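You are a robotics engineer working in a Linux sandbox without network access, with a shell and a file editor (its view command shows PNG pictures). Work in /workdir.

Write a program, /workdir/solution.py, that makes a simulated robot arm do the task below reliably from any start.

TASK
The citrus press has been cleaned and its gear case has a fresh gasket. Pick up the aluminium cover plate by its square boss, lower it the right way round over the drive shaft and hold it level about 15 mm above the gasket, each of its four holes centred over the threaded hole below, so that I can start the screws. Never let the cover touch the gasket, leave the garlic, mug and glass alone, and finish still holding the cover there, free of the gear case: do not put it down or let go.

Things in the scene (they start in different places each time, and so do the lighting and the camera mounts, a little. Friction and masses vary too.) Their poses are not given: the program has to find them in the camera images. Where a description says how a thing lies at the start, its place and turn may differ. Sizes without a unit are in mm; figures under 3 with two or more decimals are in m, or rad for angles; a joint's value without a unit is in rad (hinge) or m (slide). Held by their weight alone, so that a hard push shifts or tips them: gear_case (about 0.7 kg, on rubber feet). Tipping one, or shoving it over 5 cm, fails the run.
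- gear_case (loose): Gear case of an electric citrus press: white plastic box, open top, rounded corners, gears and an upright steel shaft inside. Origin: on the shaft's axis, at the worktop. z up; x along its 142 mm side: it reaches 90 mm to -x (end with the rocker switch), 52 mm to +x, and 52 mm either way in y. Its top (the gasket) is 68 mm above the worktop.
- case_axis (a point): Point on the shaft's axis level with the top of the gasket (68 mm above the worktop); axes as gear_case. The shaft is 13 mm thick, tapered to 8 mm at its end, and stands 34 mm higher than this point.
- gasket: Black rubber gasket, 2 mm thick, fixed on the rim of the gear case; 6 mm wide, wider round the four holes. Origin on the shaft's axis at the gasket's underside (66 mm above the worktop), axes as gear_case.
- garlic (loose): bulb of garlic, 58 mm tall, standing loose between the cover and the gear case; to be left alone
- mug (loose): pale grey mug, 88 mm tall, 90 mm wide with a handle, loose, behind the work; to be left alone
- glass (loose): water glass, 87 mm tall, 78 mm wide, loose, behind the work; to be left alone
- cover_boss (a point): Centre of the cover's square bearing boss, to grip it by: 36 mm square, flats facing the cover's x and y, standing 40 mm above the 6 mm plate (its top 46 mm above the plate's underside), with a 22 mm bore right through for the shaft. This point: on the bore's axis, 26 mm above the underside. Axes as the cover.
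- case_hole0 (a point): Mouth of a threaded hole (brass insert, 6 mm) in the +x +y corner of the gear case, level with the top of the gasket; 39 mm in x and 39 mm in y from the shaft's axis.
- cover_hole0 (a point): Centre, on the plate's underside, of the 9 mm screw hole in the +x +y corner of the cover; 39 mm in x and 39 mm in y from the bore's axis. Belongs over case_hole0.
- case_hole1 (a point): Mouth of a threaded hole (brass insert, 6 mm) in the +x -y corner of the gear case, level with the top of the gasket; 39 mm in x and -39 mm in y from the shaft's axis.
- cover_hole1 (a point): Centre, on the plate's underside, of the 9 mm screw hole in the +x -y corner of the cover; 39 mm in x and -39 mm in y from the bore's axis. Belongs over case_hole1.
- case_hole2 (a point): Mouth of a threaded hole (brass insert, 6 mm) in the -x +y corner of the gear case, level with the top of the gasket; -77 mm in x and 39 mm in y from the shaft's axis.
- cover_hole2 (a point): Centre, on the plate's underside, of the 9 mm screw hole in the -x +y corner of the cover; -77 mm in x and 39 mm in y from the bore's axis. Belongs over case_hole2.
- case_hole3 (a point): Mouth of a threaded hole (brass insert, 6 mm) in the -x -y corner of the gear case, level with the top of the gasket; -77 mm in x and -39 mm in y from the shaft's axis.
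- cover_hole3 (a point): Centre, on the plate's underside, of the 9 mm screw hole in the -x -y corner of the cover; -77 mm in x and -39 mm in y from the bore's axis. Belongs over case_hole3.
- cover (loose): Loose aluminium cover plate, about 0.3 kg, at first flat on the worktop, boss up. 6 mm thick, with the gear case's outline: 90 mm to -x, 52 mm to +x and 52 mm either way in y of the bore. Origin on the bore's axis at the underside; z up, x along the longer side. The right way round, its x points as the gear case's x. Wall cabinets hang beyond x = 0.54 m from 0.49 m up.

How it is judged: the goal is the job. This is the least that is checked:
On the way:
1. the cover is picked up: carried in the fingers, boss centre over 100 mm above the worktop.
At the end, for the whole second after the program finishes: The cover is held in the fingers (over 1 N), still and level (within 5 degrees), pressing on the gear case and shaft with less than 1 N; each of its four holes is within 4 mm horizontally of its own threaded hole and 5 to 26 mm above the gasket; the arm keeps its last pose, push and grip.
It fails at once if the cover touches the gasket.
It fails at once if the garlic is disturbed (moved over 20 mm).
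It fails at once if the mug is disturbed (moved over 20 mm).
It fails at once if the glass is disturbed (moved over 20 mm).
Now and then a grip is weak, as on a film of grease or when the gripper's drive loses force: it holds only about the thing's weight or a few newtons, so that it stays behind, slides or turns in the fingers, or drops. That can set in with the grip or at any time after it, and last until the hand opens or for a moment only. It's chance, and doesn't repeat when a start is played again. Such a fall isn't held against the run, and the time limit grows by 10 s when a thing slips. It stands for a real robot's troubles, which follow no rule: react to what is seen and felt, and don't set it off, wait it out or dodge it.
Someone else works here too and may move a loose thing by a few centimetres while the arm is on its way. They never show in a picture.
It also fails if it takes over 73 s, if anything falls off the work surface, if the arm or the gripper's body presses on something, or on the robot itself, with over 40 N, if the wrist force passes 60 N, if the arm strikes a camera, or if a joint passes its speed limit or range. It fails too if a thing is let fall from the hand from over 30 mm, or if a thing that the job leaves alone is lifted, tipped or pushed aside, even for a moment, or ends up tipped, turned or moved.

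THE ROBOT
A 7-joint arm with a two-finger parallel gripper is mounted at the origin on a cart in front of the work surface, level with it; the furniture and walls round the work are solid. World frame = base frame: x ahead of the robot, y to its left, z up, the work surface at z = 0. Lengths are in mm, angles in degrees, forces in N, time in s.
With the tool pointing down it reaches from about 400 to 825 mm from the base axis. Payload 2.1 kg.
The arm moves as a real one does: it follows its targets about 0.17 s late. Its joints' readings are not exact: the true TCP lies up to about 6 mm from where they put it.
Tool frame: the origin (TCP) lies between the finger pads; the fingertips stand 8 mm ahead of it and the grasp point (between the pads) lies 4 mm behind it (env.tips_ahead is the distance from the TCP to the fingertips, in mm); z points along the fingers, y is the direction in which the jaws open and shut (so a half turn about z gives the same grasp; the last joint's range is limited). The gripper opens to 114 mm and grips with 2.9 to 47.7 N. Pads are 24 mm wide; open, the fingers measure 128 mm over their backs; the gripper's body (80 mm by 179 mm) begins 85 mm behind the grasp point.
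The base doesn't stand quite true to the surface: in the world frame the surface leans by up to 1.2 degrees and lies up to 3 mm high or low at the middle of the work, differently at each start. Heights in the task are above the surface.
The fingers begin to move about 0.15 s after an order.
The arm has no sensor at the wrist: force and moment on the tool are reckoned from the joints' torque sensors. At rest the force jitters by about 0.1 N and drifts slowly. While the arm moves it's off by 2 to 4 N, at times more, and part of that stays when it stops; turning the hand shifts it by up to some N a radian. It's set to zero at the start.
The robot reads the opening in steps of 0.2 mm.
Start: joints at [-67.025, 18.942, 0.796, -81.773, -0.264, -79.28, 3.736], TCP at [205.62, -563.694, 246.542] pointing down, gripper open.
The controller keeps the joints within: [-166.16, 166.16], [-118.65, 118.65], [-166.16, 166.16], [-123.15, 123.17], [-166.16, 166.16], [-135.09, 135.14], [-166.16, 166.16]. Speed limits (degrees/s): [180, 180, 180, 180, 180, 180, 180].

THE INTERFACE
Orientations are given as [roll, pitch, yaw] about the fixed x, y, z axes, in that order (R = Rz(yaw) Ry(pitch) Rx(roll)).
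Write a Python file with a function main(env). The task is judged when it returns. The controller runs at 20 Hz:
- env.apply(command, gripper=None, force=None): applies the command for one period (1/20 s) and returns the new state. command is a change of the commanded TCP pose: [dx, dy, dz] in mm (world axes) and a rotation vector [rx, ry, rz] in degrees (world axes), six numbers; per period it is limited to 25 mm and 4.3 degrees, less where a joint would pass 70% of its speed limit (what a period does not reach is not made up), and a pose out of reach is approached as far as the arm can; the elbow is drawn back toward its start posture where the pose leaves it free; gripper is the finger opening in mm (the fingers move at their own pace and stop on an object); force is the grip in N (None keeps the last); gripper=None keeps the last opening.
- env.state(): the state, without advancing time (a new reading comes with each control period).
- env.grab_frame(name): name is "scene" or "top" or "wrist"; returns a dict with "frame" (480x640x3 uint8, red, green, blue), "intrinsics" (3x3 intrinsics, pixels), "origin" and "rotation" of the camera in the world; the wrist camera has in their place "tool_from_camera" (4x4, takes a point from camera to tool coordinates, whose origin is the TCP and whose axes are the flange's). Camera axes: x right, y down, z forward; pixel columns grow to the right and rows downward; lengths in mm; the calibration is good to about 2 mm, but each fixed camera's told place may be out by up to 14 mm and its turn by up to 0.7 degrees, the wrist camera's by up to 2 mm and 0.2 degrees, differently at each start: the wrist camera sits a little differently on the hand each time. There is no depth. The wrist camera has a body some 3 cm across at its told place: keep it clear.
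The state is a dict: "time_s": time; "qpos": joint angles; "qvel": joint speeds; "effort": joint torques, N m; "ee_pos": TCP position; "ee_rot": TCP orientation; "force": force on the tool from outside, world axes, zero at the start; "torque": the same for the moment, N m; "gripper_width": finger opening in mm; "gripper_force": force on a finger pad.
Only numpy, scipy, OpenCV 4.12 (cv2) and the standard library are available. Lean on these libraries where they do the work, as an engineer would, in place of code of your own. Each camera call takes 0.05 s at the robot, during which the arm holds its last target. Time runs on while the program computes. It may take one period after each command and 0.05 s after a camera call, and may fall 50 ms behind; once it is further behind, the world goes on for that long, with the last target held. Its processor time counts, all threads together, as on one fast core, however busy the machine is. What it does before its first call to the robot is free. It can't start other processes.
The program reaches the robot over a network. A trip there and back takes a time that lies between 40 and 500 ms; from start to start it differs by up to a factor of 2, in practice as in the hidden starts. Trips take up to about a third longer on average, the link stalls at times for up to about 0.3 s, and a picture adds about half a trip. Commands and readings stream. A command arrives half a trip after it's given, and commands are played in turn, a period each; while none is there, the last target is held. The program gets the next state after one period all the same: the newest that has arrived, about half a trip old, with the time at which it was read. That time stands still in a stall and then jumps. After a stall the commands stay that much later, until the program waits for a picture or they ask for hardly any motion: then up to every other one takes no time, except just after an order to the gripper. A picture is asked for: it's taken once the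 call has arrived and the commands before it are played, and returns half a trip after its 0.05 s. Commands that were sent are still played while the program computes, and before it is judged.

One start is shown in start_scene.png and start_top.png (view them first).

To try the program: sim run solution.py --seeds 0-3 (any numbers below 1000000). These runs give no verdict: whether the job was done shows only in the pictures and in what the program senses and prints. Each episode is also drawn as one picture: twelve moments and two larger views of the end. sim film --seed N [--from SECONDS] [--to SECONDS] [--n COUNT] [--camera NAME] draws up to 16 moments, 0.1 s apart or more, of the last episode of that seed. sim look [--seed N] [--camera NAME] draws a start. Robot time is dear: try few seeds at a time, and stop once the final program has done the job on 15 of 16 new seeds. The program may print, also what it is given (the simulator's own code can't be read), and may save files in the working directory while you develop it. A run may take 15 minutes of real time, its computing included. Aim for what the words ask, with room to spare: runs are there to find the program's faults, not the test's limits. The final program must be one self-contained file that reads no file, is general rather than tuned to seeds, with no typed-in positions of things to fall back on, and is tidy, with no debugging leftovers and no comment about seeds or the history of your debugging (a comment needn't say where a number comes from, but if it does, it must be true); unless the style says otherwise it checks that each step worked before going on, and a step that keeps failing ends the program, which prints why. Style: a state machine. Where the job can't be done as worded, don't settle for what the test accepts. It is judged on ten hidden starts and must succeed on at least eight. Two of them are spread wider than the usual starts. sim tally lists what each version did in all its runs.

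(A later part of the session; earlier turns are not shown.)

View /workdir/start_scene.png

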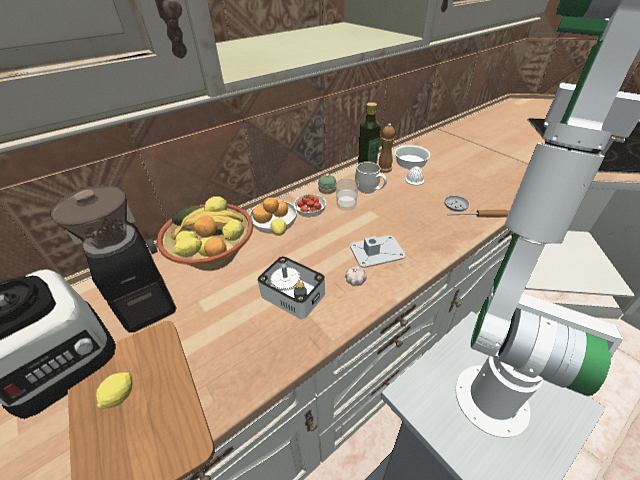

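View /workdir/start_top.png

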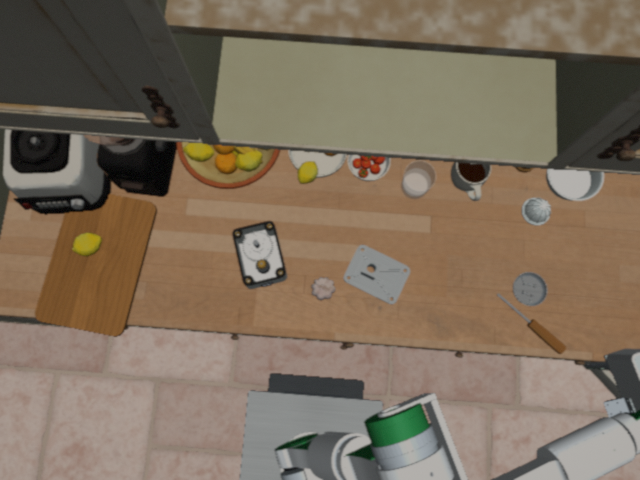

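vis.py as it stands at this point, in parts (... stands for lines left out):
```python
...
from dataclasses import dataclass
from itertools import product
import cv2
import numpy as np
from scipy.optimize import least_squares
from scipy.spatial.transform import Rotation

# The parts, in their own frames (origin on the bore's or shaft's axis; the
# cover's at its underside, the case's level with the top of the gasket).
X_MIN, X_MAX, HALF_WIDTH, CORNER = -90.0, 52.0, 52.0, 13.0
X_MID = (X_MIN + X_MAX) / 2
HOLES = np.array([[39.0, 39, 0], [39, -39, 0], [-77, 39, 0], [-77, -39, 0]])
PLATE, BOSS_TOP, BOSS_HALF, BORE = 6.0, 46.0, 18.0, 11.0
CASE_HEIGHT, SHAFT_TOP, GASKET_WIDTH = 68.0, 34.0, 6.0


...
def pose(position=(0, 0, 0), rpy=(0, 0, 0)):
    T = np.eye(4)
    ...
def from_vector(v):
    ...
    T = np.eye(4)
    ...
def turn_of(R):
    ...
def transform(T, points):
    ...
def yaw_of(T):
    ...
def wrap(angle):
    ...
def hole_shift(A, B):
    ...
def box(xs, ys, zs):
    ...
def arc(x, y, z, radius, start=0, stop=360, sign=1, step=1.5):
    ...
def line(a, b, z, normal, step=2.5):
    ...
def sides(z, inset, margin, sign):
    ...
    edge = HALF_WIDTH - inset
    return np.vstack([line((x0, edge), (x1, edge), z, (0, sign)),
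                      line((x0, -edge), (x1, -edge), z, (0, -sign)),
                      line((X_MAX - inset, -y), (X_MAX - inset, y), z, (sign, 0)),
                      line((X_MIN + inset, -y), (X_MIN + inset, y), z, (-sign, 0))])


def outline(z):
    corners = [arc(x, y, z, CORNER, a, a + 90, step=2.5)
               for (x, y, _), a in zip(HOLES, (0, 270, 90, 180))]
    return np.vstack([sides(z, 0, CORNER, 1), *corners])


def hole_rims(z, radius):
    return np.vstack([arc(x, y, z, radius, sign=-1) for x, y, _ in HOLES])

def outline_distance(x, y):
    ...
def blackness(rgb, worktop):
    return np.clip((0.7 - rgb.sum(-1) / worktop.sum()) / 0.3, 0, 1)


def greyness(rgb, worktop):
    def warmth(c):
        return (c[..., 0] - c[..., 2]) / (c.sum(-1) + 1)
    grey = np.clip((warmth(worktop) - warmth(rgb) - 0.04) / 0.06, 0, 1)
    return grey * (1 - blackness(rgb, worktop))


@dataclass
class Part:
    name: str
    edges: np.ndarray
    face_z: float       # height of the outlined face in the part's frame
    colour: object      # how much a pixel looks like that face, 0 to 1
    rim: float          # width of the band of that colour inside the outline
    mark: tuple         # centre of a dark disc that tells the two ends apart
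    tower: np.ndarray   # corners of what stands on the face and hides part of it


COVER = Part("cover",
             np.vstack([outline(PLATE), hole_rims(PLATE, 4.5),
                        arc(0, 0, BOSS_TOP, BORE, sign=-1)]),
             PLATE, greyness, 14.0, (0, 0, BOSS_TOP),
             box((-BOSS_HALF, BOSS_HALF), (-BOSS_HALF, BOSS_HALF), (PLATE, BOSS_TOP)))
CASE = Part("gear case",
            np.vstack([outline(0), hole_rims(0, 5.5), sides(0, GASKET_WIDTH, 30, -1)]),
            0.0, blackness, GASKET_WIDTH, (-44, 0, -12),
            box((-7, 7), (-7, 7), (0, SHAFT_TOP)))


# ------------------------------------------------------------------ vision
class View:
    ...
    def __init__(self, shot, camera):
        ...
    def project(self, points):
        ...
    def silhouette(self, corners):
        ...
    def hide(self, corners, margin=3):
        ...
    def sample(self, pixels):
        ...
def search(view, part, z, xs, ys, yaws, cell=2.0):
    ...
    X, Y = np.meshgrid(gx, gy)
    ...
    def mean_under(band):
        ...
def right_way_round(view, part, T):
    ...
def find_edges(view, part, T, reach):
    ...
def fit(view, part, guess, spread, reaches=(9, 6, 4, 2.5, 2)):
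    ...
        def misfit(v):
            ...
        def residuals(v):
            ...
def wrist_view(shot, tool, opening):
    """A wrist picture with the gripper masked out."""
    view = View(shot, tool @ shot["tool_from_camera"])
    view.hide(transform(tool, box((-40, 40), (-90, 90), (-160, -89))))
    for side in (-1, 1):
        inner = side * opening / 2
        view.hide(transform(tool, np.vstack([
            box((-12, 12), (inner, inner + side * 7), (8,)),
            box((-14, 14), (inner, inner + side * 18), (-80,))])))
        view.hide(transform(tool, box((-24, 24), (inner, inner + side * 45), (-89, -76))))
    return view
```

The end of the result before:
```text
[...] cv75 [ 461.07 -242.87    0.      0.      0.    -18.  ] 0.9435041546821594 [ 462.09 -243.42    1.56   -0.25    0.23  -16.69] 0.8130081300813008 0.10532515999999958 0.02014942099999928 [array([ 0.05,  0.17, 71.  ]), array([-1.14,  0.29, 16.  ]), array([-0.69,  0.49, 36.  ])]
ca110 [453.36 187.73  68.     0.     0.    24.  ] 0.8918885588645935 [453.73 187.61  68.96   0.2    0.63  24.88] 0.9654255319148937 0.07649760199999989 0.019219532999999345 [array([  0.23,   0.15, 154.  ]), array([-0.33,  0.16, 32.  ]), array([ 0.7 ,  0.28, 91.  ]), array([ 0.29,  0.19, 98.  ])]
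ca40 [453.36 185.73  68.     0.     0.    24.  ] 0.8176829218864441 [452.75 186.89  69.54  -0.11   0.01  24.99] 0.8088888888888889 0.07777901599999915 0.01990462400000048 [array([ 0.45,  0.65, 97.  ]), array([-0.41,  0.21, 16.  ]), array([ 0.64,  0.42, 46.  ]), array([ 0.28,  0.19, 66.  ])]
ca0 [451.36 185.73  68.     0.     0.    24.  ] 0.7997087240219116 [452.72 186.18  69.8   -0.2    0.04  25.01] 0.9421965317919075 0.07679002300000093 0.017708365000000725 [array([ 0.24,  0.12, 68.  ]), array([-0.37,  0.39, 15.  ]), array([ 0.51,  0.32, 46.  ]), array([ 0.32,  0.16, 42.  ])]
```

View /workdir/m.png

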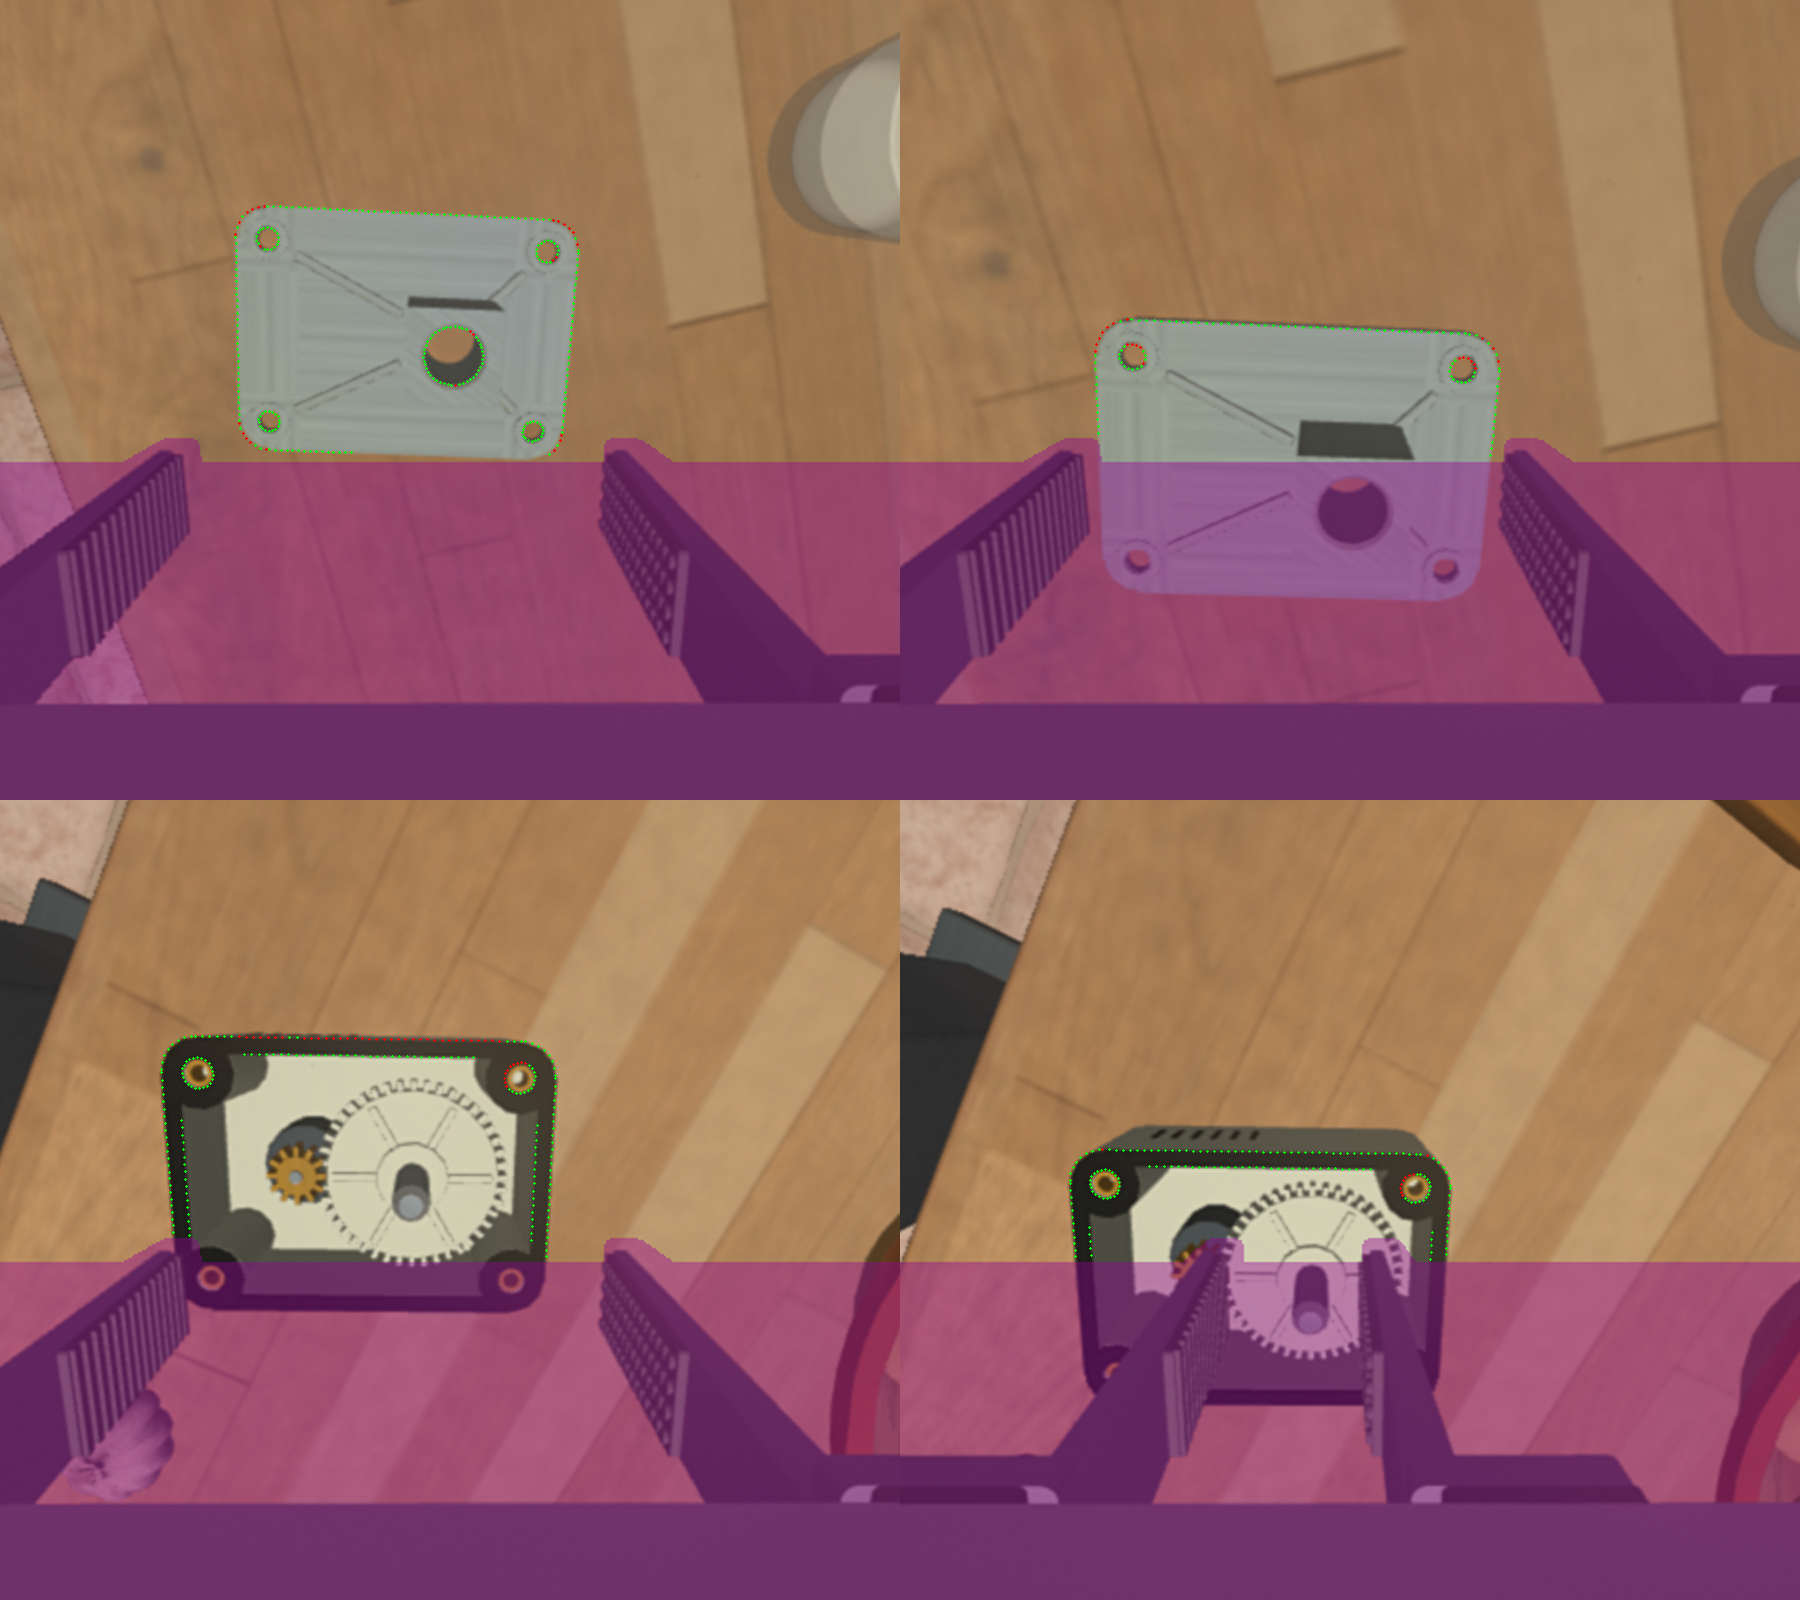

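```bash
cd /workdir; python3 - <<'E'
s=open('vis.py').read()
s=s.replace('''def outline(z):
    corners = [arc(x, y, z, CORNER, a, a + 90, step=2.5)
               for (x, y, _), a in zip(HOLES, (0, 270, 90, 180))]
    return np.vstack([sides(z, 0, CORNER, 1), *corners])''','''def outline(z, radius=CORNER):
    x0, x1, y1 = X_MIN + radius, X_MAX - radius, HALF_WIDTH - radius
    corners = [arc(x, y, z, radius, a, a + 90)
               for x, y, a in ((x1, y1, 0), (x0, y1, 90), (x0, -y1, 180), (x1, -y1, 270))]
    return np.vstack([sides(z, 0, radius, 1), *corners])''')
s=s.replace("52.0, 52.0, 13.0","52.0, 52.0, 14.0").replace("outline(PLATE), hole_rims(PLATE, 4.5)","outline(PLATE, 15.5), hole_rims(PLATE, 4.9)").replace("hole_rims(0, 5.5)","hole_rims(0, 5.1)")
s=s.replace("(0.7 - rgb.sum(-1) / worktop.sum()) / 0.3","(0.85 - rgb.sum(-1) / worktop.sum()) / 0.35")
s=s.replace("box((-40, 40), (-90, 90), (-160, -89))","box((-40, 8), (-90, 90), (-120, -89))").replace("box((-24, 24), (inner, inner + side * 45), (-89, -76))","box((-14, 14), (inner, inner + side * 45), (-89, -80))")
open('vis.py','w').write(s)
E
cat > ctl.py <<'E'


# --------------------------------------------------------------------- arm

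RATE = 20
MIN_RADIUS = 420.0      # the hand keeps this far from the base axis on its way
JOINT7_LIMIT = 158.0


class Slipped(Exception):
    """The cover has moved in the fingers or left them."""


class Blocked(Exception):
    """The hand has met something on a guarded move."""


class Arm:
    def __init__(self, env):
        self.env = env
        self.state = env.state()
        self.aim = self.tool        # the commanded pose
        self.grip = None            # finger opening on the boss while the cover is held

    @property
    def tool(self):
        return pose(self.state["ee_pos"], self.state["ee_rot"])

    def step(self, command=(0,) * 6, **gripper):
        self.state = self.env.apply(np.asarray(command, float), **gripper)
        if self.grip is not None and abs(self.state["gripper_width"] - self.grip) > 2.5:
            raise Slipped("the finger opening changed")

    def step_to(self, T):
        command = np.r_[T[:3, 3] - self.aim[:3, 3], turn_of(T[:3, :3] @ self.aim[:3, :3].T)]
        self.aim = T
        self.step(command)

    def joint7(self, T):
        """The last joint's angle with the tool pointing down at pose T."""
        return wrap(np.degrees(np.arctan2(T[1, 3], T[0, 3])) - yaw_of(T))

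    def move(self, goal, speed=300.0, guard=None):
        """Minimum-jerk move.  With `guard`, stop at an upward push of that many newtons."""
        start = self.aim
        shift = goal[:3, 3] - start[:3, 3]
        swing = np.degrees(np.arctan2(goal[1, 3], goal[0, 3]) - np.arctan2(start[1, 3], start[0, 3]))
        spin = swing + self.joint7(start) - self.joint7(goal)
        tilt = turn_of(start.T @ pose(rpy=(0, 0, -spin)) @ goal)
        length = np.linalg.norm(shift)
        duration = max(0.4, 1.875 * length / speed, 1.875 * abs(spin) / 78, np.sqrt(length / 70))
        radius = min(MIN_RADIUS, np.hypot(*start[:2, 3]), np.hypot(*goal[:2, 3]))
        push = self.state["force"][2]
        for t in np.linspace(0, 1, int(duration * RATE) + 2)[1:]:
            s = t ** 3 * (10 - 15 * t + 6 * t * t)
            T = pose(rpy=(0, 0, s * spin)) @ start @ from_vector(np.r_[0, 0, 0, s * tilt])
            T[:3, 3] = start[:3, 3] + s * shift
            T[:2, 3] *= max(1.0, radius / np.hypot(*T[:2, 3]))
            self.step_to(T)
            if guard and self.state["force"][2] - push > guard:
                raise Blocked

    def settle(self):
        """Wait until the arm has arrived and its readings stand still."""
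        trail = []
        for count in range(3 * RATE):
            self.step()
            if not trail or self.state["time_s"] > trail[-1][0]:
                trail.append((self.state["time_s"], self.tool))
            if count >= 8 and len(trail) >= 4 and hole_shift(trail[-4][1], self.tool) < 0.3 \
                    and np.linalg.norm(self.tool[:3, 3] - self.aim[:3, 3]) < 6:
                return

    def set_fingers(self, opening, force=None):
        self.step(gripper=opening, force=force)

    def wait_for_fingers(self):
        start, widths = self.state["time_s"], {}
        for _ in range(4 * RATE):
            self.step()
            widths[self.state["time_s"]] = self.state["gripper_width"]
            if self.state["time_s"] - start > 0.9 and np.ptp(list(widths.values())[-5:]) < 0.3:
                return

    def look(self):
        """A wrist picture with the arm at rest."""
        self.settle()
        shot = self.env.grab_frame("wrist")
        self.state = self.env.state()
        return wrist_view(shot, self.tool, self.state["gripper_width"])


# ----------------------------------------------------------- state machine

WORK_AREA = (300.0, 580.0), (-460.0, 460.0)
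TRAVEL_Z = 146.0        # TCP height at which the held cover clears the shaft
TRAVEL_MAX_X = 480.0    # at that height the wrist clears the wall cabinets up to here
GRIP_Z = 22.0           # TCP above the cover's underside
OPENING, GRIP_FORCE = 80.0, 45.0
GAP = 15.0              # the cover's underside above the gasket at the end
CLEAR = SHAFT_TOP + 10  # the same while it moves sideways over the shaft
ON_WORKTOP = np.array([10, 10, 10, 0.4, 0.4, 5.0])
IN_FINGERS = np.array([5, 5, 5, 1.0, 1.0, 2.0])
GOOD_FIT = 0.6
MAX_VISITS = 5


class Failure(Exception):
    """The job cannot be finished."""


def shifted(T, x=0.0, y=0.0, z=0.0):
    """T moved along the world's axes."""
    return pose((x, y, z)) @ T


class Job:
    """Each state is a method that does one step, checks it and returns the next state."""

    def __init__(self, env):
        self.env, self.arm = env, Arm(env)
        self.cover = self.case = None   # latest world poses at rest
        self.grasp = None               # planned pose of the tool in the cover's frame
        self.held = None                # measured pose of the cover in the tool's frame

    def run(self):
        state, visits = self.survey, {}
        while state:
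            name = state.__name__
            visits[name] = visits.get(name, 0) + 1
            if visits[name] > MAX_VISITS:
                raise Failure(f"step '{name}' keeps failing")
            self.say(name)
            try:
                state = state()
            except Slipped as why:
                self.say(f"slip: {why}")
                raise Failure("slip")

    def say(self, text):
        print(f"{self.arm.state['time_s']:5.1f} s  {text}")

    def locate(self, view, part, near):
        """The pose of a part standing within a few centimetres of `near`, or None."""
        x, y, _ = transform(near, (X_MID, 0, 0))
        rough, score = search(view, part, near[2, 3], (x - 70, x + 70), (y - 70, y + 70),
                              yaw_of(near) + np.arange(-32, 33, 4))
        if score < 0.3:
            return None
        T, support = fit(view, part, right_way_round(view, part, rough), ON_WORKTOP)
        DBG(part.name, T, score, support)
        return T if support > GOOD_FIT else None

    def look_holding(self):
        """Take a picture, check and measure the held cover in it, and mask it out."""
        view = self.arm.look()
        tool = self.arm.tool
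        cover, support = fit(view, COVER, tool @ self.held, IN_FINGERS)
        held = np.linalg.inv(tool) @ cover
        DBG('held', held, support, hole_shift(held, self.held))
        if support < GOOD_FIT or hole_shift(held, self.held) > 3:
            raise Slipped("the cover is not where it was gripped")
        self.held = held
        view.hide(transform(cover, np.vstack([outline(0)[:, :3], outline(PLATE)[:, :3]])), 1)
        return view

    def viewpoint(self, T, back):
        """A level tool pose at travel height, `back` short of T so that the camera is over T."""
        T = pose((T[0, 3], T[1, 3], TRAVEL_Z), (180, 0, yaw_of(T))) @ pose((-back, 0, 0))
        T[0, 3] = min(T[0, 3], TRAVEL_MAX_X)
        T[:2, 3] *= max(1.0, MIN_RADIUS / np.hypot(*T[:2, 3]))
        return T

    def tool_for(self, height):
        """The tool pose that holds the cover square over the case, `height` above the gasket."""
        return self.case @ pose((0, 0, height)) @ np.linalg.inv(self.held)

    def survey(self):
        shot = self.env.grab_frame("top")
        view = View(shot, pose(shot["origin"], shot["rotation"]))
        found = []
        for part, z, least in ((COVER, 0.0, 0.6), (CASE, CASE_HEIGHT, 0.25)):
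            T, score = search(view, part, z, *WORK_AREA, range(-90, 90, 6), cell=3.0)
            if score < least:
                self.say(f"the top camera does not show the {part.name}")
                return self.survey
            found.append(right_way_round(view, part, T))
            DBG(part.name, found[-1], score)
        self.cover, self.case = found
        return self.find_cover

    def choose_grasp(self):
        def strain(grasp):
            return max(abs(self.arm.joint7(T @ grasp)) for T in (self.cover, self.case))
        self.grasp = min((pose((0, 0, GRIP_Z), (180, 0, turn)) for turn in (90, -90)), key=strain)

    def find_cover(self):
        self.choose_grasp()
        self.arm.set_fingers(OPENING)
        self.arm.move(self.viewpoint(self.cover @ self.grasp, 35), speed=450)
        cover = self.locate(self.arm.look(), COVER, self.cover)
        if cover is None:
            return self.find_cover
        self.cover = cover
        return self.hover

    def hover(self):
        self.arm.move(shifted(self.cover @ self.grasp, z=45))
        cover = self.locate(self.arm.look(), COVER, self.cover)
        if cover is None:
            return self.find_cover
        moved, self.cover = hole_shift(cover, self.cover), cover
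        return self.hover if moved > 6 else self.grip

    def grip(self):
        arm = self.arm
        arm.move(self.cover @ self.grasp, guard=12)
        cover, support = fit(arm.look(), COVER, self.cover, ON_WORKTOP)
        self.held = np.linalg.inv(arm.tool) @ cover
        DBG('pre', self.held, support, hole_shift(cover, self.cover))
        self.cover = cover
        arm.set_fingers(0, GRIP_FORCE)
        arm.wait_for_fingers()
        arm.grip = arm.state["gripper_width"]
        DBG('grip', self.held, arm.grip, arm.state['gripper_force'])
        self.held = np.linalg.inv(self.grasp) * [[0], [1], [0], [0]] + self.held * [[1], [0], [1], [1]]
        self.held[:3, :3] = np.linalg.inv(self.grasp)[:3, :3]
        return self.lift

    def lift(self):
        self.arm.move(shifted(self.arm.aim, z=15))
        self.look_holding()
        self.arm.move(self.viewpoint(self.arm.aim, 0))
        self.look_holding()
        return self.find_case

    def find_case(self):
        self.arm.move(self.viewpoint(self.tool_for(CLEAR), 80))
        case = self.locate(self.look_holding(), CASE, self.case)
        if case is None:
            return self.find_case
        self.case = case
        return self.approach

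    def approach(self):
        self.arm.move(self.tool_for(CLEAR) @ pose((-35, 0, 0)))
        view = self.look_holding()
        case, support = fit(view, CASE, self.case, np.array([5, 5, 2, .2, .2, 2]))
        DBG('case35', case, support)
        self.case = case
        self.arm.move(self.tool_for(CLEAR))
        self.look_holding()
        DBG('rel', np.linalg.inv(self.case) @ self.arm.tool @ self.held)
        self.arm.move(self.tool_for(GAP), speed=40, guard=8)
        for i in range(2):
            self.look_holding()
            DBG('rel', np.linalg.inv(self.case) @ self.arm.tool @ self.held)
        self.env.grab_frame('scene')
        for i in range(40): self.arm.step()
        return None


def main(env):
    try:
        Job(env).run()
    except Failure as why:
        print(f"Stopped: {why}")
E
cat > rec.py <<'E'


# ---- development wrapper
import pickle, time, os
np.set_printoptions(precision=2, suppress=True, linewidth=200)
def DBG(tag, T, *a):
    print('        ', tag, np.r_[T[:3,3], Rotation.from_matrix(T[:3,:3]).as_euler('xyz', degrees=True)], np.array(a, float))
class Rec:
    def __init__(s, env): s.env, s.log, s.pics, s.tips_ahead = env, [], [], env.tips_ahead
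    def state(s): return s.env.state()
    def apply(s, c, **k):
        r = s.env.apply(c, **k); s.log.append((r, np.array(c), k)); return r
    def grab_frame(s, n):
        f = s.env.grab_frame(n); s.pics.append((n, f, s.env.state())); return f
_main = main
def main(env):
    r = Rec(env)
    try: _main(r)
    finally:
        name = f'd/r{int(time.time()*1000)%10**9}_{os.getpid()}.pk'
        print('saved', name); pickle.dump((r.log, r.pics), open(name, 'wb'))
E
cat vis.py ctl.py rec.py > dev.py; python3 t2.py | cut -c1-330; sim run dev.py --seeds 1-2
```

```text
1 [ 459.07 -222.87  -18.  ] 0.89 [443.36 207.73  24.  ] 0.79 0.2
2 [410.12 328.29 -42.  ] 0.92 [ 479.36 -302.73  -24.  ] 0.72 0.18
3 [ 480.37 -336.17  -36.  ] 0.9 [459.9  261.99   6.  ] 0.83 0.18
4 [ 462.58 -291.05   12.  ] 0.93 [445. 266.   0.] 0.8 0.17
5 [ 452.87 -214.07  -72.  ] 0.91 [369.58 292.05 -12.  ] 0.74 0.17
6 [474.9  240.01  -6.  ] 0.92 [ 474.58 -160.95  -12.  ] 0.59 0.17
8 [ 463.45 -123.5    30.  ] 0.88 [468.07 329.13 -18.  ] 0.75 0.18
9 [414.9  222.01  -6.  ] 0.88 [ 462.07 -190.13   18.  ] 0.76 0.18
10 [ 413.12 -195.29   42.  ] 0.94 [501.58 254.95  12.  ] 0.79 0.18
11 [473.17 263.37  54.  ] 0.91 [ 438.07 -279.87  -18.  ] 0.7 0.17
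12 [422.12 193.29 -42.  ] 0.87 [ 364.45 -274.5   -30.  ] 0.72 0.18
13 [ 434.17 -145.37  -54.  ] 0.97 [443.36 192.27 -24.  ] 0.75 0.23
14 [ 488.87 -148.07  -72.  ] 0.89 [480.58 208.05 -12.  ] 0.68 0.18
15 [ 423.9  -323.01    6.  ] 0.86 [372.07 319.87  18.  ] 0.77 0.18
16 [468.07 101.13 -18.  ] 0.9 [ 394.45 -265.5   -30.  ] 0.77 0.19
17 [ 476.36 -236.27   24.  ] 0.94 [462.58 199.05 -12.  ] 0.78 0.24
18 [396.07 277.87  18.  ] 0.86 [ 483.9  -179.99   -6.  ] 0.75 0.23
19 [ 444.9  -155.01    6.  ] 0.88 [448.45 229.5  -30.  ] 0.75 0.23
20 [ 435.07 -228.87  -18.  ] 0.93 [415.45 310.5  -30.  ] 0.55 0.2
21 [ 471.5  -149.55   60.  ] 0.92 [463. 212.   0.] 0.56 0.21
22 [435.37 335.83 -36.  ] 0.92 [ 419.36 -230.73  -24.  ] 0.83 0.21
23 [ 381.37 -313.83   36.  ] 0.95 [459.9  141.99   6.  ] 0.68 0.21
24 [414.07 302.13 -18.  ] 0.91 [ 413.36 -206.73  -24.  ] 0.53 0.22
25 [ 476.12 -271.71  -42.  ] 0.89 [499. 254.   0.] 0.82 0.22
26 [420.37 214.17  36.  ] 0.92 [ 474.58 -211.95  -12.  ] 0.64 0.19
27 [410.12 247.29 -42.  ] 0.91 [ 408.9  -233.01    6.  ] 0.65 0.19
28 [ 443.12 -238.71  -42.  ] 0.89 [480.58 346.05 -12.  ] 0.72 0.21
29 [327. 312.  90.] 0.9 [ 440.36 -212.73  -24.  ] 0.82 0.22
30 [465.9  258.01  -6.  ] 0.88 [ 405.07 -249.87  -18.  ] 0.79 0.21
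31 [396.07 347.13 -18.  ] 0.92 [ 462.9  -245.01    6.  ] 0.77 0.21
cv130 [ 463.07 -244.87    0.      0.      0.    -18.  ] 0.9257678389549255 [ 464.28 -243.83    2.31   -0.78    0.93  -16.76] 0.9880952380952381 0.08655335999999991 0.020547683000000205 [array([ -0.01,   0.14, 150.  ]), array([-0.12,  0.31, 56.  ]), array([-0.11,  0.3 , 72.  ]), array([-0.09,  0.42, 58.  ])]
cv75 [ 461.07 -242.87    0.      0.      0.    -18.  ] 0.8994913697242737 [ 462.35 -243.47    0.99   -0.25    1.3   -16.84] 0.9122257053291536 0.08244688300000025 0.020194156999999713 [array([ -0.02,   0.16, 133.  ]), array([-0.13,  0.32, 56.  ]), array([-0.1 ,  0.32, 72.  ]), array([-0.85,  0.96, 58.  ])]
ca110 [453.36 187.73  68.     0.     0.    24.  ] 0.9476903676986694 [453.86 187.63  69.16   0.42   0.91  24.88] 0.9948453608247423 0.08009388699999942 0.02108240799999983 [array([  0.15,   0.12, 150.  ]), array([-0.04,  0.2 , 56.  ]), array([ 0.2 ,  0.32, 92.  ]), array([ 0.38,  0.2 , 90.  ])]
ca40 [453.36 187.73  68.     0.     0.    24.  ] 0.8676104545593262 [452.98 186.91  69.25   0.13   0.71  24.9 ] 0.8997214484679665 0.07966475799999984 0.022815099999999866 [array([  0.37,   0.57, 142.  ]), array([-0.11,  0.24, 43.  ]), array([ 0.05,  0.26, 83.  ]), array([ 0.53,  0.26, 90.  ])]
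ca0 [451.36 185.73  68.     0.     0.    24.  ] 0.795611560344696 [452.9  186.25  69.37   0.17   0.84  24.85] 0.9880478087649402 0.07929332799999944 0.020160392000000193 [array([  0.18,   0.12, 106.  ]), array([-0.05,  0.49, 28.  ]), array([ 0.12,  0.26, 50.  ]), array([ 0.58,  0.28, 67.  ])]
seed 1: ran (30.48 s, 0.54 s of it while the program computed)
  peaks (forces smoothed over 0.04 s; joint_speed as a share of its limit): {'wrist_N': 2.88, 'joint_speed': 0.36}
  printed:
      0.0 s  survey
             cover [ 459.07 -222.87    0.      0.      0.    -18.  ] [0.89]
             gear case [443.36 207.73  68.     0.     0.    24.  ] [0.79]
      0.0 s  find_cover
             cover [ 468.68 -242.25    2.07    0.13    0.57  -16.82] [0.94 0.99]
      4.5 s  hover
             cover [ 469.44 -242.39    1.76    0.23    0.84  -16.93] [0.97 0.95]
      7.4 s  grip
             pre [ -1.66  -1.93  22.48 179.96   0.06 -90.15] [0.92 0.61]
             grip [ -1.66  -1.93  22.48 179.96   0.06 -90.15] [35.9  44.99]
     10.4 s  lift
             held [  -1.63   -2.66   22.11 -179.95   -0.01  -90.1 ] [0.92 2.75]
             held [  -1.63   -2.7    22.11 -179.94    0.    -90.1 ] [0.93 0.05]
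     14.4 s  find_case
             held [  -1.69   -2.74   22.3  -179.73    0.07  -90.13] [0.92 0.42]
             gear case [456.59 191.36  69.33   0.08   0.48  24.92] [0.9  0.97]
     18.8 s  approach
             held [  -1.33   -2.66   21.92 -179.66    0.15  -89.91] [0.87 0.7 ]
             case35 [456.88 191.75  69.21   0.09   0.49  24.94] [0.99]
             held [  -1.43   -2.7    21.95 -179.86    0.03  -90.08] [0.94 0.33]
             rel [-2.49  0.08 44.27 -0.26  0.43  0.07] []
             held [  -1.42   -2.67   22.   -179.73    0.05  -90.04] [0.91 0.18]
             rel [-2.72 -0.02 15.12  0.07  0.31 -0.13] []
             held [  -1.42   -2.67   21.99 -179.72    0.06  -90.04] [0.93 0.03]
             rel [-2.96 -0.03 14.97  0.08  0.33 -0.12] []
    saved d/r219790381_1397.pk
seed 2: ran (22.71 s, 0.32 s of it while the program computed)
  peaks (forces smoothed over 0.04 s; joint_speed as a share of its limit): {'wrist_N': 3.13, 'joint_speed': 0.27}; upsets: ['cover was moved 19 mm at 3.7 s']
  printed:
      0.0 s  survey
             cover [443.12 337.29   0.     0.     0.   -42.  ] [0.77]
             gear case [ 503.36 -314.73   68.      0.      0.    -24.  ] [0.75]
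      0.0 s  find_cover
             cover [447.13 317.23   3.76   0.05   0.15 -41.14] [0.88 0.95]
      7.6 s  hover
             cover [447.15 317.69   3.54  -0.06   0.35 -41.12] [0.93 0.92]
     12.2 s  grip
             pre [ 17.97  -5.57  25.7  179.82  -0.48  89.91] [0.89 0.29]
             grip [ 17.97  -5.57  25.7  179.82  -0.48  89.91] [35.7 45. ]
     17.4 s  lift
             held [ 15.11  -0.82  28.83 174.07   0.19  90.35] [0.94 7.88]
     21.3 s  slip: the cover is not where it was gripped
    Stopped: slip
    saved d/r219783720_1398.pk
seed 1 drawn, picture: /workdir/pics/film_4_1.png
seed 2 drawn, picture: /workdir/pics/film_4_2.png
2 run
```

```bash
cd /workdir; python3 -c "
import pickle,cv2,numpy as np
np.set_printoptions(precision=2,suppress=True,linewidth=200)
log,pics=pickle.load(open('d/r219783720_1398.pk','rb'))
for s,c,k in log[:130:4]: print('%.2f'%s['time_s'],c,s['ee_pos'],s['ee_rot'],s['qpos'])
log,pics=pickle.load(open('d/r219790381_1397.pk','rb'))
for s,c,k in log[-90::3]: print('%.2f'%s['time_s'],c[:3],s['ee_pos'],s['ee_rot'],s['force'],s['gripper_force'])
z=lambda a:cv2.resize(a,None,fx=2,fy=2,interpolation=cv2.INTER_CUBIC)
I=[z(p[1]['frame'][80:410,130:450]) for p in pics[5:]]
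cv2.imwrite('m.png',np.vstack([np.hstack(I[0:3]),np.hstack([I[3],I[5],I[6]])])[...,::-1])
"
```

View /workdir/m.png

```text
0.42 [0. 0. 0. 0. 0. 0.] [ 209.17 -561.4   244.38] [-179.69    0.13  -69.82] [-66.95  18.94   0.99 -82.02  -0.   -79.15   3.81]
0.60 [ 0.16  0.67 -0.08 -0.    0.    0.09] [ 209.34 -561.34  244.36] [-179.68    0.13  -69.81] [-66.94  18.94   1.   -82.02   0.01 -79.15   3.81]
0.81 [ 0.66  2.73 -0.31 -0.    0.    0.37] [ 209.24 -561.38  244.4 ] [-179.68    0.12  -69.81] [-66.94  18.94   0.99 -82.02   0.   -79.15   3.81]
1.02 [ 1.37  5.68 -0.64 -0.    0.    0.77] [ 208.18 -561.01  246.1 ] [-179.84   -0.08  -69.55] [-66.91  18.68   0.97 -82.17  -0.16 -79.07   3.59]
1.23 [ 2.19  9.08 -1.02 -0.    0.    1.23] [ 208.   -552.04  245.2 ] [-179.95   -0.05  -68.44] [-66.52  17.71   0.95 -83.58  -0.25 -78.66   2.87]
1.42 [ 3.02 12.53 -1.41 -0.    0.    1.69] [ 210.76 -533.1   243.15] [179.97  -0.03 -66.  ] [-65.54  15.78   1.05 -86.39  -0.33 -77.81   1.54]
1.62 [ 3.79 15.72 -1.77 -0.01  0.    2.12] [ 219.78 -499.95  239.67] [179.98  -0.06 -61.52] [-63.65  12.59   1.53 -90.87  -0.36 -76.49  -0.55]
1.82 [ 4.43 18.37 -2.07 -0.01  0.    2.48] [ 232.14 -451.14  234.51] [179.97  -0.08 -54.99] [-60.69   8.05   2.38 -96.97  -0.37 -74.9   -3.25]
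2.02 [13.53 14.52 -2.29 -0.01  0.    2.74] [ 247.13 -391.24  228.09] [179.91  -0.12 -46.92] [ -56.68    2.77    3.75 -103.66   -0.27  -73.45   -5.94]
2.22 [12.81 21.63 -2.41 -0.01 -0.    2.88] [ 267.34 -329.98  220.79] [179.92   0.22 -37.97] [ -51.63   -1.56    5.64 -109.06    0.05  -72.7    -8.04]
2.42 [ 7.64 26.53 -2.42 -0.01 -0.    2.9 ] [ 315.13 -274.07  211.43] [179.86   0.06 -27.45] [ -45.53   -2.71    9.49 -111.42    0.31  -71.28   -8.7 ]
2.62 [ 0.62 25.41 -2.33 -0.01 -0.    2.79] [ 369.89 -193.77  201.65] [179.79  -0.22 -15.51] [ -37.46   -3.25   14.72 -113.25    0.69  -69.66   -7.49]
2.83 [-3.88 19.77 -2.13 -0.01 -0.    2.55] [404.36 -96.79 192.77] [179.81  -0.25  -3.41] [ -28.7    -3.88   20.07 -114.99    1.25  -68.4    -5.71]
3.02 [-5.1  13.61 -1.85 -0.   -0.    2.22] [412.21   0.25 183.87] [179.72  -0.25   7.77] [ -19.72   -4.61   24.61 -116.81    1.8   -67.13   -3.64]
3.22 [ 3.22 13.37 -1.51 -0.   -0.    1.8 ] [401.16  80.18 175.68] [179.7   -0.26  17.7 ] [ -11.58   -5.09   27.76 -118.29    2.27  -65.97   -2.53]
3.42 [ 2.4   9.95 -1.12 -0.   -0.    1.34] [382.   141.73 168.24] [179.62   0.14  26.93] [  -4.07   -4.88   29.55 -119.1     2.23  -65.29   -2.47]
3.62 [ 1.57  6.51 -0.73 -0.   -0.    0.88] [385.68 191.47 161.05] [179.56   0.23  34.23] [   1.49   -1.56   30.93 -117.14    0.39  -64.41   -1.99]
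3.83 [ 0.82  3.4  -0.38 -0.   -0.    0.46] [396.81 237.4  156.05] [179.56  -0.08  40.36] [   6.41    2.54   31.4  -113.95   -1.96  -63.8    -1.71]
4.03 [ 0.26  1.07 -0.12 -0.   -0.    0.14] [403.12 268.43 152.73] [179.58  -0.12  44.46] [  10.24    5.49   30.9  -111.4    -3.6   -63.77   -1.85]
4.22 [ 0.    0.02 -0.   -0.   -0.    0.  ] [408.61 285.66 150.87] [179.63  -0.17  46.74] [  13.24    7.45   29.38 -109.51   -4.46  -63.86   -2.37]
4.42 [0. 0. 0. 0. 0. 0.] [412.18 290.58 149.72] [179.64  -0.12  47.37] [  15.6     8.43   27.15 -108.47   -4.66  -63.94   -2.84]
4.62 [0. 0. 0. 0. 0. 0.] [413.31 291.68 149.52] [179.63  -0.11  47.56] [  17.45    8.8    25.15 -107.98   -4.55  -63.96   -3.22]
4.83 [0. 0. 0. 0. 0. 0.] [411.37 295.05 149.54] [179.68  -0.13  47.98] [  19.5     9.01   23.3  -107.65   -4.29  -63.96   -3.56]
4.99 [0. 0. 0. 0. 0. 0.] [411.61 294.72 149.55] [179.68  -0.12  47.94] [  20.88    9.16   21.69 -107.41   -4.09  -63.97   -3.83]
5.22 [0. 0. 0. 0. 0. 0.] [412.13 293.85 149.52] [179.68  -0.12  47.82] [  22.58    9.36   19.64 -107.11   -3.83  -63.97   -4.16]
5.42 [0. 0. 0. 0. 0. 0.] [411.87 294.31 149.54] [179.69  -0.12  47.87] [  24.11    9.54   17.98 -106.85   -3.59  -63.97   -4.45]
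5.61 [0. 0. 0. 0. 0. 0.] [411.92 294.2  149.54] [179.69  -0.12  47.86] [  25.34    9.68   16.57 -106.63   -3.39  -63.97   -4.69]
5.82 [0. 0. 0. 0. 0. 0.] [411.9  294.25 149.54] [179.69  -0.11  47.87] [  26.65    9.85   15.11 -106.4    -3.17  -63.97   -4.94]
6.03 [0. 0. 0. 0. 0. 0.] [411.24 295.46 149.54] [179.71  -0.12  48.02] [  27.86   10.     13.89 -106.19   -2.96  -63.97   -5.18]
6.22 [0. 0. 0. 0. 0. 0.] [411.38 295.18 149.54] [179.71  -0.12  47.99] [  28.94   10.14   12.63 -106.     -2.77  -63.97   -5.4 ]
6.42 [0. 0. 0. 0. 0. 0.] [411.82 294.5  149.54] [179.69  -0.13  47.9 ] [  29.94   10.28   11.4  -105.83   -2.57  -63.95   -5.61]
6.62 [0. 0. 0. 0. 0. 0.] [411.94 294.3  149.53] [179.69  -0.13  47.87] [  30.87   10.41   10.32 -105.66   -2.39  -63.95   -5.8 ]
6.79 [0. 0. 0. 0. 0. 0.] [411.97 294.26 149.54] [179.69  -0.13  47.86] [  31.6    10.51    9.49 -105.53   -2.25  -63.95   -5.95]
22.69 [0. 0. 0.] [453.24 189.21 135.49] [179.05  -0.29 -65.01] [ 0.53  1.7  -1.85] 44.985546469688416
23.31 [-0.   -0.   -0.01] [453.39 188.72 135.49] [179.04  -0.31 -65.05] [ 1.03  1.58 -1.73] 44.985777139663696
23.46 [-0.   -0.   -0.37] [453.39 188.73 135.5 ] [179.04  -0.31 -65.05] [ 0.96  1.88 -1.7 ] 44.98593986034393
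23.61 [-0.01 -0.01 -0.99] [453.38 188.73 135.49] [179.04  -0.31 -65.05] [ 1.04  1.85 -1.73] 44.98573064804077
23.73 [-0.01 -0.01 -1.56] [453.32 188.69 135.39] [179.03  -0.31 -65.05] [ 1.04  1.83 -1.79] 44.98539626598358
23.91 [-0.02 -0.02 -1.89] [453.97 189.   134.62] [179.11  -0.3  -65.06] [ 0.95  1.48 -2.17] 44.98500645160675
24.06 [-0.02 -0.02 -1.89] [455.45 189.76 132.79] [179.31  -0.28 -65.07] [ 0.46  0.89 -2.79] 44.98638689517975
24.19 [-0.01 -0.01 -1.56] [454.52 189.27 128.29] [179.21  -0.25 -65.1 ] [ 0.54  1.49 -1.04] 44.9855500459671
24.36 [-0.01 -0.01 -0.99] [453.79 188.85 122.13] [179.15  -0.22 -65.13] [-0.08  1.18 -2.06] 44.986034631729126
24.50 [-0.   -0.   -0.37] [453.45 188.66 116.74] [179.14  -0.18 -65.16] [ 0.94  1.62 -2.31] 44.98543202877045
24.66 [-0.   -0.   -0.01] [453.26 188.54 111.67] [179.14  -0.15 -65.19] [ 1.13  1.24 -2.09] 44.98592913150787
24.81 [0. 0. 0.] [453.19 188.49 108.49] [179.15  -0.13 -65.21] [ 0.75  1.11 -1.42] 44.9860543012619
24.95 [0. 0. 0.] [453.18 188.49 107.08] [179.16  -0.12 -65.21] [ 1.1   0.97 -1.83] 44.98514235019684
25.11 [0. 0. 0.] [453.2  188.5  106.66] [179.17  -0.12 -65.22] [ 1.31  0.95 -1.68] 44.985578656196594
25.70 [0. 0. 0.] [453.   188.39 106.39] [179.15  -0.12 -65.22] [ 1.4   1.18 -1.66] 44.9857234954834
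25.84 [0. 0. 0.] [453.   188.39 106.39] [179.14  -0.12 -65.22] [ 1.42  1.23 -1.79] 44.98575210571289
26.00 [0. 0. 0.] [452.97 188.37 106.38] [179.14  -0.12 -65.22] [ 1.5   1.16 -1.61] 44.985968470573425
27.01 [0. 0. 0.] [452.78 188.28 106.24] [179.12  -0.12 -65.22] [ 1.35  0.93 -1.99] 44.98568594455719
27.16 [0. 0. 0.] [452.78 188.28 106.24] [179.12  -0.12 -65.22] [ 1.56  0.89 -2.21] 44.9856036901474
27.31 [0. 0. 0.] [452.79 188.29 106.23] [179.12  -0.12 -65.22] [ 1.49  0.72 -2.34] 44.985090494155884
27.42 [0. 0. 0.] [452.75 188.25 106.24] [179.12  -0.12 -65.22] [ 1.45  0.92 -2.33] 44.98517990112305
27.61 [0. 0. 0.] [452.86 188.32 106.28] [179.13  -0.12 -65.22] [ 1.38  0.92 -2.12] 44.986000657081604
27.76 [0. 0. 0.] [453.03 188.43 106.4 ] [179.15  -0.12 -65.22] [ 1.08  0.85 -1.89] 44.984833002090454
27.89 [0. 0. 0.] [453.11 188.45 106.46] [179.16  -0.12 -65.22] [ 1.23  1.17 -2.03] 44.986209869384766
28.05 [0. 0. 0.] [453.15 188.47 106.49] [179.16  -0.12 -65.22] [ 1.43  1.16 -2.04] 44.98585402965546
28.19 [0. 0. 0.] [453.17 188.46 106.52] [179.17  -0.12 -65.22] [ 1.41  1.26 -2.07] 44.98616695404053
28.35 [0. 0. 0.] [453.17 188.49 106.51] [179.17  -0.12 -65.22] [ 1.39  1.14 -2.08] 44.985941648483276
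28.51 [0. 0. 0.] [453.18 188.48 106.52] [179.17  -0.12 -65.22] [ 1.36  0.92 -2.09] 44.98525321483612
28.66 [0. 0. 0.] [453.19 188.48 106.53] [179.17  -0.12 -65.22] [ 1.43  1.01 -2.38] 44.98541057109833
28.81 [0. 0. 0.] [453.18 188.47 106.52] [179.17  -0.12 -65.22] [ 1.43  0.76 -2.17] 44.986072182655334
```

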